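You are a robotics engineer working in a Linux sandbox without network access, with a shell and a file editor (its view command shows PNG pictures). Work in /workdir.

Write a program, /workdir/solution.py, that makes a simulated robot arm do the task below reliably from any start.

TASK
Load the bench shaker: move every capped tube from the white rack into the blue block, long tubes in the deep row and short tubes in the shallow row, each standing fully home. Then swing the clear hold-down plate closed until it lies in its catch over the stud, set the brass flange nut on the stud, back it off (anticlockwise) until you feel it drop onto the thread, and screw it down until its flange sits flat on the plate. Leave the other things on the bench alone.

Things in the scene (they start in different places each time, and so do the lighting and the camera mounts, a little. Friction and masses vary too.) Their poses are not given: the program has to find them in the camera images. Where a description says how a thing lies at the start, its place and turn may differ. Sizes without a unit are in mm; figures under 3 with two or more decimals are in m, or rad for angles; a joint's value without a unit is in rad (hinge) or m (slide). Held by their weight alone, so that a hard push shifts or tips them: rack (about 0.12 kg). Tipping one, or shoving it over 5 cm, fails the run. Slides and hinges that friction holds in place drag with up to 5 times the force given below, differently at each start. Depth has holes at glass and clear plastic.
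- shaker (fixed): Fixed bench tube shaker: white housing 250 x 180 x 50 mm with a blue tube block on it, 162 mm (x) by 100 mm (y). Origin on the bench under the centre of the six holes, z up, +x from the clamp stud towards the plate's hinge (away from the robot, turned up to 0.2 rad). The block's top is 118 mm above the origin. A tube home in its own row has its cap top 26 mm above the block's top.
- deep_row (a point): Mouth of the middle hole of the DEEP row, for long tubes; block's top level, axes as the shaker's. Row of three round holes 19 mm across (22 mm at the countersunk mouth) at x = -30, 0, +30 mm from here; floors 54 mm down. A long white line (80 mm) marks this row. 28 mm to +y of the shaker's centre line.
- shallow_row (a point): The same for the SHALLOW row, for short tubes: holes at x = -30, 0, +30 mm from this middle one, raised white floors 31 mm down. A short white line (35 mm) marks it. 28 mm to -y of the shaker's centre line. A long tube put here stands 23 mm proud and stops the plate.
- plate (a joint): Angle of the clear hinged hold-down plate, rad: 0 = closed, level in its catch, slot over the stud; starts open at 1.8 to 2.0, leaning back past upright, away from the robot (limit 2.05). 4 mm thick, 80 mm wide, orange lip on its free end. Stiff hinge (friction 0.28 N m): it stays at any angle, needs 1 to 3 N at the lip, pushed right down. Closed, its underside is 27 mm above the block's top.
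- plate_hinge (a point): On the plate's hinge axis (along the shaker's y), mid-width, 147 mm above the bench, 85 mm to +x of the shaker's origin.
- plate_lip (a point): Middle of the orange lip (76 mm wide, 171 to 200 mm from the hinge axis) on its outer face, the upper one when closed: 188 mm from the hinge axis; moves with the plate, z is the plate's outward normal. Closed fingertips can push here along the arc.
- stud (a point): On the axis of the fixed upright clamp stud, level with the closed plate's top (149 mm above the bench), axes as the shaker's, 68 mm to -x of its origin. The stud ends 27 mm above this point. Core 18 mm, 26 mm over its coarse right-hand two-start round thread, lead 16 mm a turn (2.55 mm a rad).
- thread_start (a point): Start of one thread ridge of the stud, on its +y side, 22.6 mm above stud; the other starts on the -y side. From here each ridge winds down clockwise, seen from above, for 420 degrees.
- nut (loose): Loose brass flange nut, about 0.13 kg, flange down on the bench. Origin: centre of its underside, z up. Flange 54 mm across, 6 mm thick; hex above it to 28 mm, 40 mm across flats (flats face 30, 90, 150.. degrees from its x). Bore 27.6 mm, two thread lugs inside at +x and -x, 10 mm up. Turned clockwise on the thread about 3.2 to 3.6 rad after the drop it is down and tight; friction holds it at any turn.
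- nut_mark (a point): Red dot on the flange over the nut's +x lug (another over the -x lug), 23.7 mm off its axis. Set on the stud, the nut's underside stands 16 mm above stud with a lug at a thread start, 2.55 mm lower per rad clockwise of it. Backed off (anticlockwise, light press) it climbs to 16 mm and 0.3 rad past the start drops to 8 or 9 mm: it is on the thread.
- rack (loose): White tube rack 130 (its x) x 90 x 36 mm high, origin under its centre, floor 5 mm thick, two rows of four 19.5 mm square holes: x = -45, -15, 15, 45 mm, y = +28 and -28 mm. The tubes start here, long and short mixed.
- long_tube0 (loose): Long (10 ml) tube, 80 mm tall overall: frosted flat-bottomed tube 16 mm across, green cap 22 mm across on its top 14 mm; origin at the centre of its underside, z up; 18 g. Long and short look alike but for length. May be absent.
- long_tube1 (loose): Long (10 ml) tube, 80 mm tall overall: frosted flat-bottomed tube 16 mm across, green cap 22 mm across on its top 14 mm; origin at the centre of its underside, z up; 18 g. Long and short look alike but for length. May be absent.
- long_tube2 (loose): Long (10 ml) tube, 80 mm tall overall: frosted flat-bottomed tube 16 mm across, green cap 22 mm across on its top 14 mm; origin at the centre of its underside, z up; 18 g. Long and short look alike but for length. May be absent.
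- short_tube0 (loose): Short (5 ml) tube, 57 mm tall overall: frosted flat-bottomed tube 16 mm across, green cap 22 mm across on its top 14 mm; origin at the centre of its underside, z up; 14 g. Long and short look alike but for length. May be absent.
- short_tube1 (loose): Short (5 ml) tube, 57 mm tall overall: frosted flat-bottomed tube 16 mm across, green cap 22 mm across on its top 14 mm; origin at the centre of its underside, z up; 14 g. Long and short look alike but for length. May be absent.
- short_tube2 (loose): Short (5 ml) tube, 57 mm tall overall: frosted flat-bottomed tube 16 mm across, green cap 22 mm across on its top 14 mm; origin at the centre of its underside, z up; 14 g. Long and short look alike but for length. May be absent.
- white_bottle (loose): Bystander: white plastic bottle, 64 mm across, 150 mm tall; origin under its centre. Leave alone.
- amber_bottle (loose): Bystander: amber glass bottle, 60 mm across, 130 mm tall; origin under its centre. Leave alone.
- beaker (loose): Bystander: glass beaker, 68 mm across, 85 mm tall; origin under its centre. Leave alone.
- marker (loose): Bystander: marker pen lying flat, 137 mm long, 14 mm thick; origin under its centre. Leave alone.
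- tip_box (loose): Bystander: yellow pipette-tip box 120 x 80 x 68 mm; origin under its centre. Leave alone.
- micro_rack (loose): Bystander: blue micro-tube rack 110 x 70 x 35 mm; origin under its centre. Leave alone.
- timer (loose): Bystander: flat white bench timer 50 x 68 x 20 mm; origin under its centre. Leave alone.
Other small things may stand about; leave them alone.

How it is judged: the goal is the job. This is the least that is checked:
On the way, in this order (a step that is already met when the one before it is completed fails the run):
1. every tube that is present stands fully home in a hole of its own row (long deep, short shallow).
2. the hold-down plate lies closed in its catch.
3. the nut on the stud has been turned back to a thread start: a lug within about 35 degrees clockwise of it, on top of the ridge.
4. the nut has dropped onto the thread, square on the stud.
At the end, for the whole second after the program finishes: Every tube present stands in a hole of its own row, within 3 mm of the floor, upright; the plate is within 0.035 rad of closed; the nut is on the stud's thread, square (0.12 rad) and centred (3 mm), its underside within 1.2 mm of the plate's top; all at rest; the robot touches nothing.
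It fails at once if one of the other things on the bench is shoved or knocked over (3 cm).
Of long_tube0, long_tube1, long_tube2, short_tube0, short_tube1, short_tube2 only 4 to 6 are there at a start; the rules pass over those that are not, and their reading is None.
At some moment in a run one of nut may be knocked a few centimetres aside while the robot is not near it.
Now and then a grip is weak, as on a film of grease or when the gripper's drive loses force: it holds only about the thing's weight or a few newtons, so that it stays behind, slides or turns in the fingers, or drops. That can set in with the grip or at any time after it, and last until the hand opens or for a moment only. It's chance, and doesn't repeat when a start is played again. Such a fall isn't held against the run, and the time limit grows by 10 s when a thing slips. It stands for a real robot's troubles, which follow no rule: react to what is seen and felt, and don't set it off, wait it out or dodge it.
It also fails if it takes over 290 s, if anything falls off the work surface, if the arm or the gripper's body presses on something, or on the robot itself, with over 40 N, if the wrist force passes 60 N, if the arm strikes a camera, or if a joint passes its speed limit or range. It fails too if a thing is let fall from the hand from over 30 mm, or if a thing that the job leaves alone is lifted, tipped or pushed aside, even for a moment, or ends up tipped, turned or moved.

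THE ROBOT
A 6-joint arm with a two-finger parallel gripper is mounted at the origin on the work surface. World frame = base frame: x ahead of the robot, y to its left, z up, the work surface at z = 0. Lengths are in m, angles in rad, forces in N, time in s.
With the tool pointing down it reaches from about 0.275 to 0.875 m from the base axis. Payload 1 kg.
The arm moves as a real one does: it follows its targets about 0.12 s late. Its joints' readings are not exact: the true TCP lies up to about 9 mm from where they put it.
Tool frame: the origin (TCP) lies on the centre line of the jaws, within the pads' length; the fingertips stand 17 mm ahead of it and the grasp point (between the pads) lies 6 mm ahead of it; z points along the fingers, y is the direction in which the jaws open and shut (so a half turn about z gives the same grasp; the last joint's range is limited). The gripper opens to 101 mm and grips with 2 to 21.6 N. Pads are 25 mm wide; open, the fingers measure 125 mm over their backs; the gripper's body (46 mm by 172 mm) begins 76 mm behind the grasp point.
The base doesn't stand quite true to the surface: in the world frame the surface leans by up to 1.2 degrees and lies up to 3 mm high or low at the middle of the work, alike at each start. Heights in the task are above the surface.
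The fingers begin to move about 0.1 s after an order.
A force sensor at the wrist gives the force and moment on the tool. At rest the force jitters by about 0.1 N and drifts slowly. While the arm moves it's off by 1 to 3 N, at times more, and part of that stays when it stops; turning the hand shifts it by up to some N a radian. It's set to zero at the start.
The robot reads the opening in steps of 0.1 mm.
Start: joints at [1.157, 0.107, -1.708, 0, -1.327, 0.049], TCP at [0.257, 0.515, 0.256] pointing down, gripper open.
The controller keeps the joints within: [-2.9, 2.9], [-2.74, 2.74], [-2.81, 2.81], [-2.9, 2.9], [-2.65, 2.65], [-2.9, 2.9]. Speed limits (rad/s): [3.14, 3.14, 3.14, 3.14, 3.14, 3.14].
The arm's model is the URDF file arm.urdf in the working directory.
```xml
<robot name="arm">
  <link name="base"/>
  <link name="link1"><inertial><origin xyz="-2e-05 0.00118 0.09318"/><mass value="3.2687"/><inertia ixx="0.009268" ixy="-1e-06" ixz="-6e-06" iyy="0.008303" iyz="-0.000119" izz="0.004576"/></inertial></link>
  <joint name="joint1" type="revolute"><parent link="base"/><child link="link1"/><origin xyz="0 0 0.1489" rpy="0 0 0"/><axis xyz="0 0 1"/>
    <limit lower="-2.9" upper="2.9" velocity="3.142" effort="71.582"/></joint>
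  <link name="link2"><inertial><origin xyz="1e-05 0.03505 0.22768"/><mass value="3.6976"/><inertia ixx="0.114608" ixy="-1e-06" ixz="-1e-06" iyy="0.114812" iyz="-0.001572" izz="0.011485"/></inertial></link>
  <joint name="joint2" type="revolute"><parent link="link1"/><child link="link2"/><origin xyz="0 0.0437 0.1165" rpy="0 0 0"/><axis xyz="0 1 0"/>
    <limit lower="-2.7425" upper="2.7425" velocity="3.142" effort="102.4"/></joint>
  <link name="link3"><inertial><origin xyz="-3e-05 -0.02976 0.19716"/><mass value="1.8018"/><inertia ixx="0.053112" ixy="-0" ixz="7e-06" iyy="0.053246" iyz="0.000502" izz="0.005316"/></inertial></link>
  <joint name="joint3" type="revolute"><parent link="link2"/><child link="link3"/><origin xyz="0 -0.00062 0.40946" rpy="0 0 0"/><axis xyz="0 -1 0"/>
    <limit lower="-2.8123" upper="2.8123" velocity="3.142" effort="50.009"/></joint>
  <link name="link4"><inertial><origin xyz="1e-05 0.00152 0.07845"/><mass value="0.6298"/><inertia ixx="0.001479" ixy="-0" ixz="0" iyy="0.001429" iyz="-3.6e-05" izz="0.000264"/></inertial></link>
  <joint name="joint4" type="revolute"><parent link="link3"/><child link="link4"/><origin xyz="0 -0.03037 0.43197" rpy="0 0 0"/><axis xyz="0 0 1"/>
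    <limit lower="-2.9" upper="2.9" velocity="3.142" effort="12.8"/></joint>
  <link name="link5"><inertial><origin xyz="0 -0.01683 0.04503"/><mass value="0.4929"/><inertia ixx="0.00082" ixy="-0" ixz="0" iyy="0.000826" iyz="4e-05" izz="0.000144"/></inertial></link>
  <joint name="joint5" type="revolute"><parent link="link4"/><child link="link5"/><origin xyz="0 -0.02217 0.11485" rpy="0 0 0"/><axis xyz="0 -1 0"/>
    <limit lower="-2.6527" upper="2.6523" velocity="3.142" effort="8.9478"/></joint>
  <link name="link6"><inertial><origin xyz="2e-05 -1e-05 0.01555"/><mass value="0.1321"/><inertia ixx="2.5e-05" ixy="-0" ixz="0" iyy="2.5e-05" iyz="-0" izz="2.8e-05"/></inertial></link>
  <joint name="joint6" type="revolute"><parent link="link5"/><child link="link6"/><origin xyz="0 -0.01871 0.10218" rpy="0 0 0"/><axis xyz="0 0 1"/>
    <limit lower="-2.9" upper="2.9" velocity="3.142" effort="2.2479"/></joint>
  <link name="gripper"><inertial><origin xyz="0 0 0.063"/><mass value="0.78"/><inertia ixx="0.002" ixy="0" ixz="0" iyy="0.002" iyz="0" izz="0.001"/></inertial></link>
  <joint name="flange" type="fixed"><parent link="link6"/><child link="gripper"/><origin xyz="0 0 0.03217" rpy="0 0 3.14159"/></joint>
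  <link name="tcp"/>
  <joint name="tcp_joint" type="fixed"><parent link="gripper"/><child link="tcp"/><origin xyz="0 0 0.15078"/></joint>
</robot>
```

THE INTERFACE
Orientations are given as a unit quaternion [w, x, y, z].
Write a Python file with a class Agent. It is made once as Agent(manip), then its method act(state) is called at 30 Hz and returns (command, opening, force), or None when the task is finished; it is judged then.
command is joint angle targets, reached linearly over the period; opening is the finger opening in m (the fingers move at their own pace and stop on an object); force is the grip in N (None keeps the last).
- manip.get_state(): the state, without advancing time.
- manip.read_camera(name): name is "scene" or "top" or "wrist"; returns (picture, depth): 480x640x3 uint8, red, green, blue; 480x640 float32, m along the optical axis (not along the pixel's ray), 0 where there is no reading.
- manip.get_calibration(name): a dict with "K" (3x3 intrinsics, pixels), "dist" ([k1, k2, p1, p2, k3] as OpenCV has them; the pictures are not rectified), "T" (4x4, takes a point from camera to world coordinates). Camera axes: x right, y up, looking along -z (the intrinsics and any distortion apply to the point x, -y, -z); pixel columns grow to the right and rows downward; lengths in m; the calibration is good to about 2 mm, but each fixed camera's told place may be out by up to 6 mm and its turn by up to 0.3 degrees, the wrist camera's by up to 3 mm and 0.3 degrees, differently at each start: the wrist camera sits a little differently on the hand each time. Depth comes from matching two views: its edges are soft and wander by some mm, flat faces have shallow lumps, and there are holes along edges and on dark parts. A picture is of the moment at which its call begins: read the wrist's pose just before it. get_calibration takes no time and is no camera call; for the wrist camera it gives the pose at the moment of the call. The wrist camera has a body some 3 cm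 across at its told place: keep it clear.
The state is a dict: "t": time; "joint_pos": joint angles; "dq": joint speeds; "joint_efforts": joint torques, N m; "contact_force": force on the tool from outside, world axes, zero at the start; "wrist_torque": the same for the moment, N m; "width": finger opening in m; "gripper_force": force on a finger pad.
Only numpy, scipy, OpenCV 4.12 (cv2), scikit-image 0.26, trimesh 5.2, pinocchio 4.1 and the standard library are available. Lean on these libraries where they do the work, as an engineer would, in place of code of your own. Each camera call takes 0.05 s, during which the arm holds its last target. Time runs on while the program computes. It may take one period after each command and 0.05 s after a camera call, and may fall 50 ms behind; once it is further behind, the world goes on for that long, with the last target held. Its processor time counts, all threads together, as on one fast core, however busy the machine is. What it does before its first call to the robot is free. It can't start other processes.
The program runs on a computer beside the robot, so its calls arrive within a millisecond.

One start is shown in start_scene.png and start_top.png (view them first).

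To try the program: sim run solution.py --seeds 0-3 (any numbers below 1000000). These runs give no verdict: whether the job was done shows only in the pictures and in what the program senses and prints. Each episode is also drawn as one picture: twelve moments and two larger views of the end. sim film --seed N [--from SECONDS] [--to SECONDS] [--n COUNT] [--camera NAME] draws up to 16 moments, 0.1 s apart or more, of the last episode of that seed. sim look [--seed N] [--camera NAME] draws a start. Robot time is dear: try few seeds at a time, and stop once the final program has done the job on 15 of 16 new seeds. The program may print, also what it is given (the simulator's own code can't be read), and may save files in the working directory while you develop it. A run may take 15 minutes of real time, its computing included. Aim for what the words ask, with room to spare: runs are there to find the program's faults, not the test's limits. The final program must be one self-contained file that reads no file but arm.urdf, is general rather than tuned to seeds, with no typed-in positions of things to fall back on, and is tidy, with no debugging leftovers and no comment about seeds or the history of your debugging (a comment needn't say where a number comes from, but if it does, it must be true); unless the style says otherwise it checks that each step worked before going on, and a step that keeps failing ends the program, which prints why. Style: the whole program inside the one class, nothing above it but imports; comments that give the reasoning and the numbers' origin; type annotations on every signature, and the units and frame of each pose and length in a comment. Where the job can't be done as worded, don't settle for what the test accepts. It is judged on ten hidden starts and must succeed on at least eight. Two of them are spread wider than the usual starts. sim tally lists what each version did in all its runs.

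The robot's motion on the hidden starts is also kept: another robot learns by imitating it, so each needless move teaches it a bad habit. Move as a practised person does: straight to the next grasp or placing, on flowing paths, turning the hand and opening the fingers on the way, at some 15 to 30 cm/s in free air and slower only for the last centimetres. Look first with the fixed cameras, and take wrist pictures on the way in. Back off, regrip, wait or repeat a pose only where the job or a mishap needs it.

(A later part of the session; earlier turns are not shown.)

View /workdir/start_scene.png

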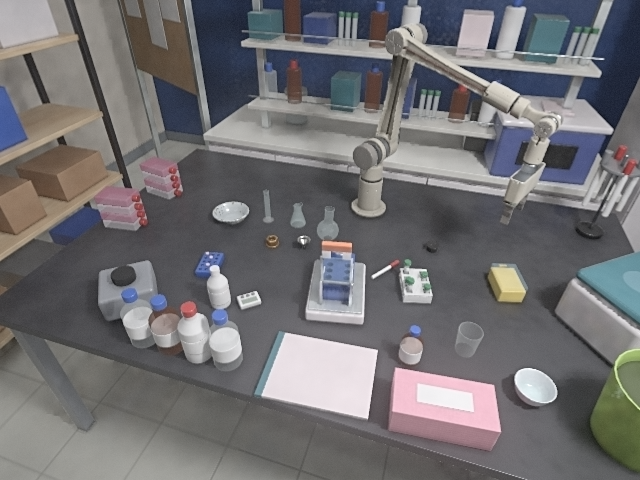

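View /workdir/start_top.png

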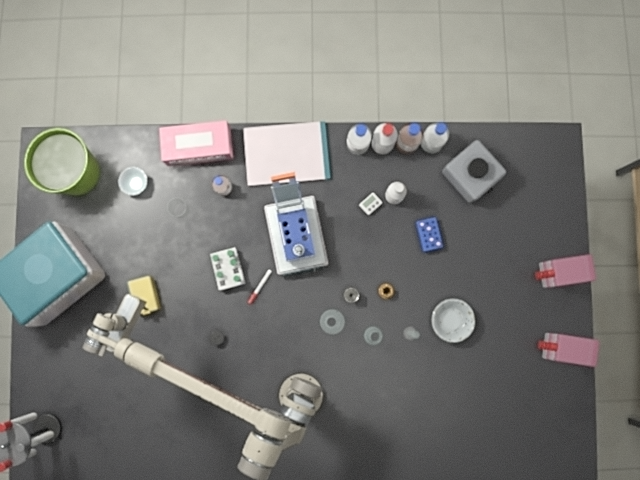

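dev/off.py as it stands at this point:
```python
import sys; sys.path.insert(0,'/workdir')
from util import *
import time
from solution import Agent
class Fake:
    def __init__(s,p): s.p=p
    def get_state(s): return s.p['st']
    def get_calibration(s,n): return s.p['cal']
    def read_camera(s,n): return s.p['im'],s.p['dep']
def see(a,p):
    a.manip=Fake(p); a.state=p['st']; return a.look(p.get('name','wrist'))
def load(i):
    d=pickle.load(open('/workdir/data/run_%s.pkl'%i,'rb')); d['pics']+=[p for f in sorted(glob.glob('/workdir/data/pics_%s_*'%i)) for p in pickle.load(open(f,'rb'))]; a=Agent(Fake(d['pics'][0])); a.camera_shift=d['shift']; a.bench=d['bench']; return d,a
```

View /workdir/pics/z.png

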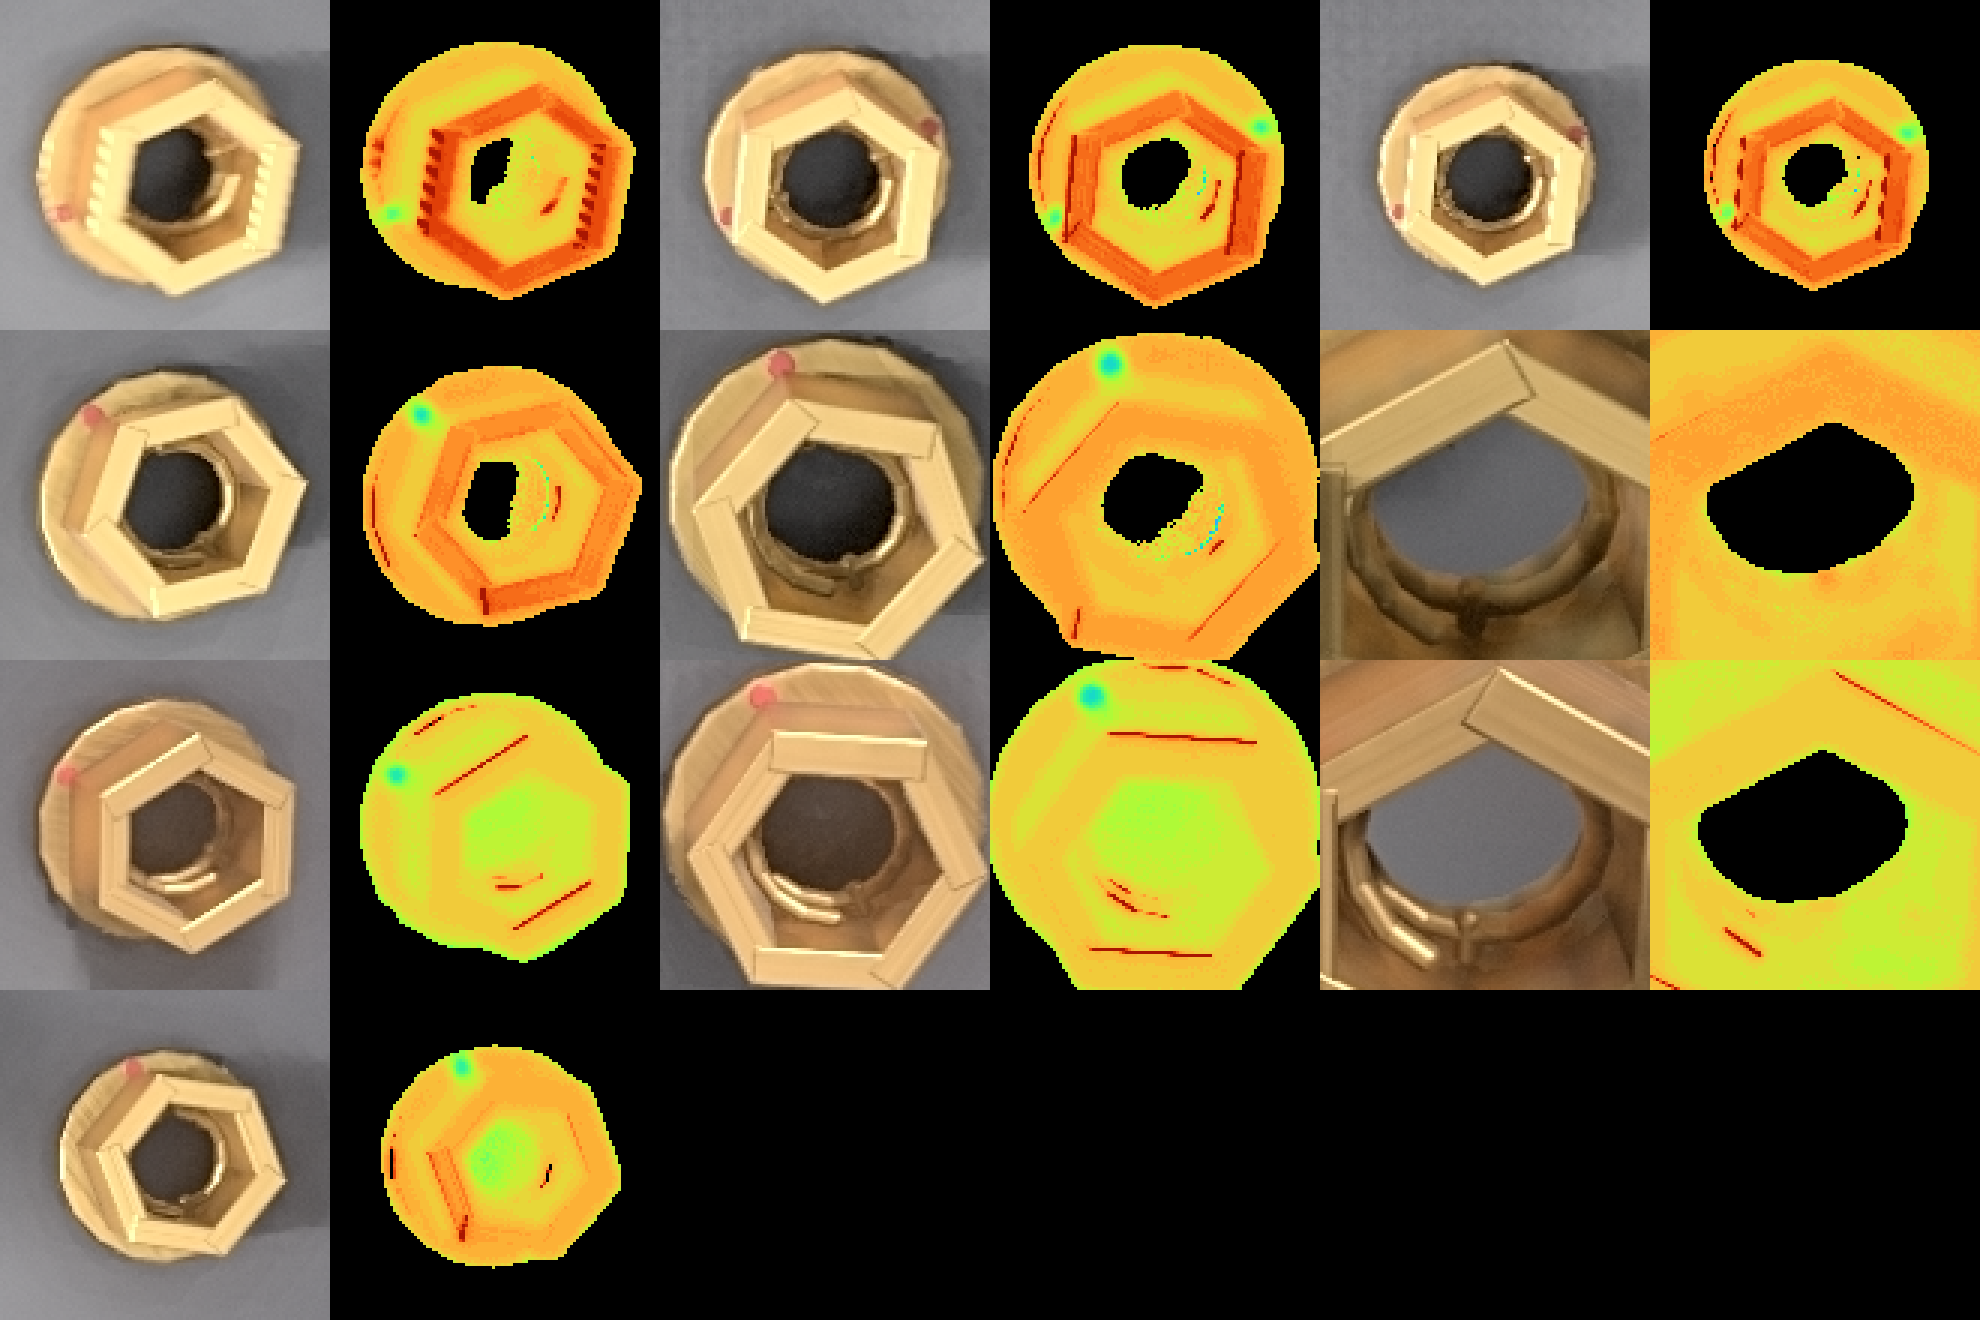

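```bash
cd /workdir; cat > dev/t5.py <<'E'
from off import *
for i in sys.argv[1:]:
  d,a=load(i); print(i,d['shift'])
  for p in d['pics']:
    if p['who'] in('insert_tube','close_plate'):
        v=see(a,p); a.shaker=a.rack=p['shaker']; ok=a.measure_shaker(v); print('%.1f'%p['st']['t'],ok,a.shaker[[0,1,2,3,5,6]],'w%.0f'%(p['st']['width']*1e3),(a.local(a.shaker,v.tool[:3,3])*1e3).round(),[(a.local(a.shaker,c)*1e3).round(1).tolist() for c in a.upright_caps(v)])
E
python3 dev/t5.py 891185577 891185716 891185756
```

```text
891185577 [-0.0013 -0.0014 -0.002 ]
4.3 True [ 0.5878  0.0081  0.0034 -0.1756  0.0015 -0.0278] w21 [-12.  89. 240.] [[-12.2, 89.2, 237.0], [-60.9, 256.1, 84.8], [-133.8, 291.7, 61.9]]
4.8 True [ 0.5879  0.0076  0.0036 -0.1774  0.0006 -0.0274] w21 [ -5.  30. 231.] [[-5.1, 30.5, 228.4]]
6.1 True [ 0.5878  0.0075  0.0034 -0.1734  0.0007 -0.0279] w30 [  2.  28. 148.] [[0.3, 26.9, 144.1]]
11.9 False [ 0.5878  0.0075  0.0034 -0.1734  0.0007 -0.0279] w21 [ 27.  88. 246.] [[25.4, 87.9, 243.5], [-77.4, 308.8, 61.9]]
13.4 False [ 0.5878  0.0075  0.0034 -0.1734  0.0007 -0.0279] w30 [ 31.  26. 146.] [[1.0, 27.4, 143.9], [30.6, 26.8, 143.9]]
891185716 [-0.0011 -0.0015  0.0015]
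4.6 True [ 0.5528 -0.0189  0.0034  0.0218  0.0034 -0.0273] w21 [ -7.  83. 245.] []
5.0 True [ 0.5529 -0.0197  0.0035  0.021   0.0014 -0.0268] w21 [ -1.  26. 232.] []
6.3 True [ 0.5528 -0.0199  0.0031  0.0234  0.0016 -0.0271] w30 [  2.  28. 149.] [[-0.1, 26.7, 144.0]]
11.0 False [ 0.5528 -0.0199  0.0031  0.0234  0.0016 -0.0271] w21 [ 26.  92. 247.] []
12.5 False [ 0.5528 -0.0199  0.0031  0.0234  0.0016 -0.0271] w30 [ 31.  28. 148.] [[0.8, 27.7, 143.8], [30.1, 27.2, 143.8]]
17.2 True [ 0.5526 -0.0189  0.0035  0.0224  0.0034 -0.0269] w21 [-33.  92. 246.] [[29.1, 27.9, 143.9], [-0.2, 28.1, 143.9]]
18.7 True [ 0.5529 -0.0199  0.0033  0.0185  0.0021 -0.027 ] w30 [-29.  28. 148.] [[29.0, 27.5, 144.0], [-0.3, 27.6, 144.0], [-30.5, 26.9, 144.0]]
24.0 True [ 0.5528 -0.0194  0.0034  0.0225  0.0024 -0.0269] w21 [ -1.  38. 223.] [[29.9, 27.5, 143.9]]
25.3 True [ 0.553  -0.0204  0.0032  0.0219  0.0008 -0.0268] w30 [  1. -28. 148.] [[0.1, 26.6, 143.9], [29.5, 26.4, 143.9], [-0.9, -28.3, 144.0]]
31.0 True [ 0.5528 -0.0196  0.0033  0.0212  0.0016 -0.0257] w21 [ 29.  36. 224.] [[-29.5, 27.7, 143.9]]
32.3 False [ 0.553  -0.0204  0.0032  0.0219  0.0008 -0.0268] w30 [ 31. -28. 148.] [[30.1, 26.4, 143.7], [0.3, -27.8, 143.8], [29.5, -28.7, 143.8]]
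38.1 True [ 0.5528 -0.0198  0.0036  0.0243  0.0017 -0.0269] w21 [-30.  38. 225.] [[28.8, -27.9, 143.9], [-1.1, -27.2, 143.9], [29.4, 27.3, 144.0], [-0.0, 27.6, 144.0]]
39.5 True [ 0.553  -0.0206  0.0034  0.0228  0.0003 -0.0264] w30 [-29. -28. 147.] [[28.9, -28.4, 143.9], [-1.0, -27.9, 143.9], [29.0, 26.3, 144.0], [-0.3, 26.7, 143.9], [-30.0, 26.7, 144.0], [-30.2, -27.6, 143.9]]
40.1 True [ 0.553  -0.0204  0.0036  0.0223  0.0002 -0.0266] w38 [-18. -21. 215.] [[-0.8, -28.1, 143.9], [29.0, -28.4, 143.8], [-29.8, -27.5, 143.9], [29.4, 26.3, 143.9], [-0.1, 26.8, 144.0], [-29.7, 26.9, 144.0]]
40.9 True [ 0.5532 -0.0198  0.0035  0.022  -0.0014 -0.0267] w1 [ 77.  -2. 370.] [[1.6, 27.4, 143.7], [-28.9, 27.4, 143.9], [30.4, 26.7, 143.9]]
44.1 False [ 0.553  -0.0204  0.0036  0.0223  0.0002 -0.0266] w1 [-109.    0.  166.] []
891185756 [ 0.0018 -0.0019 -0.0006]
4.6 True [ 0.5603 -0.0148  0.0027 -0.1796 -0.0014 -0.0285] w21 [  2.  97. 245.] [[37.4, 195.5, 84.8], [18.4, 143.1, 84.9], [-65.5, 173.7, 61.6], [-9.7, 153.5, 61.6]]
5.1 True [ 0.5603 -0.0144  0.0028 -0.1725 -0.0023 -0.0289] w21 [  5.  32. 232.] [[20.1, 142.1, 84.8], [39.5, 194.1, 84.9], [-64.5, 173.2, 61.7], [-7.9, 152.7, 61.6]]
6.4 True [ 0.5603 -0.0142  0.0029 -0.1723 -0.0026 -0.0287] w30 [  2.  28. 148.] [[19.7, 142.0, 84.8], [0.0, 27.2, 144.2], [-64.1, 173.4, 61.7]]
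Traceback (most recent call last):
  File "/workdir/dev/t5.py", line 6, in <module>
    v=see(a,p); a.shaker=a.rack=p['shaker']; ok=a.measure_shaker(v); print('%.1f'%p['st']['t'],ok,a.shaker[[0,1,2,3,5,6]],'w%.0f'%(p['st']['width']*1e3),(a.local(a.shaker,v.tool[:3,3])*1e3).round(),[(a.local(a.shaker,c)*1e3).round(1).tolist() for c in a.upright_caps(v)])
                                                                                                                                                                                                                                                            ~~~~~~~~~~~~~~^^^
  File "/workdir/solution.py", line 456, in upright_caps
    centre, radius, filled = self.disc(self.project(view, (rows[face], columns[face]), self.rack, top))
                             ~~~~~~~~~^^^^^^^^^^^^^^^^^^^^^^^^^^^^^^^^^^^^^^^^^^^^^^^^^^^^^^^^^^^^^^^^^
  File "/workdir/solution.py", line 346, in disc
    moments, (_, radius) = cv2.moments(hull), cv2.minEnclosingCircle(hull)
                                              ~~~~~~~~~~~~~~~~~~~~~~^^^^^^
cv2.error: OpenCV(4.12.0) /io/opencv/modules/imgproc/src/shapedescr.cpp:201: error: (-215:Assertion failed) count >= 0 && (depth == CV_32F || depth == CV_32S) in function 'minEnclosingCircle'
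```

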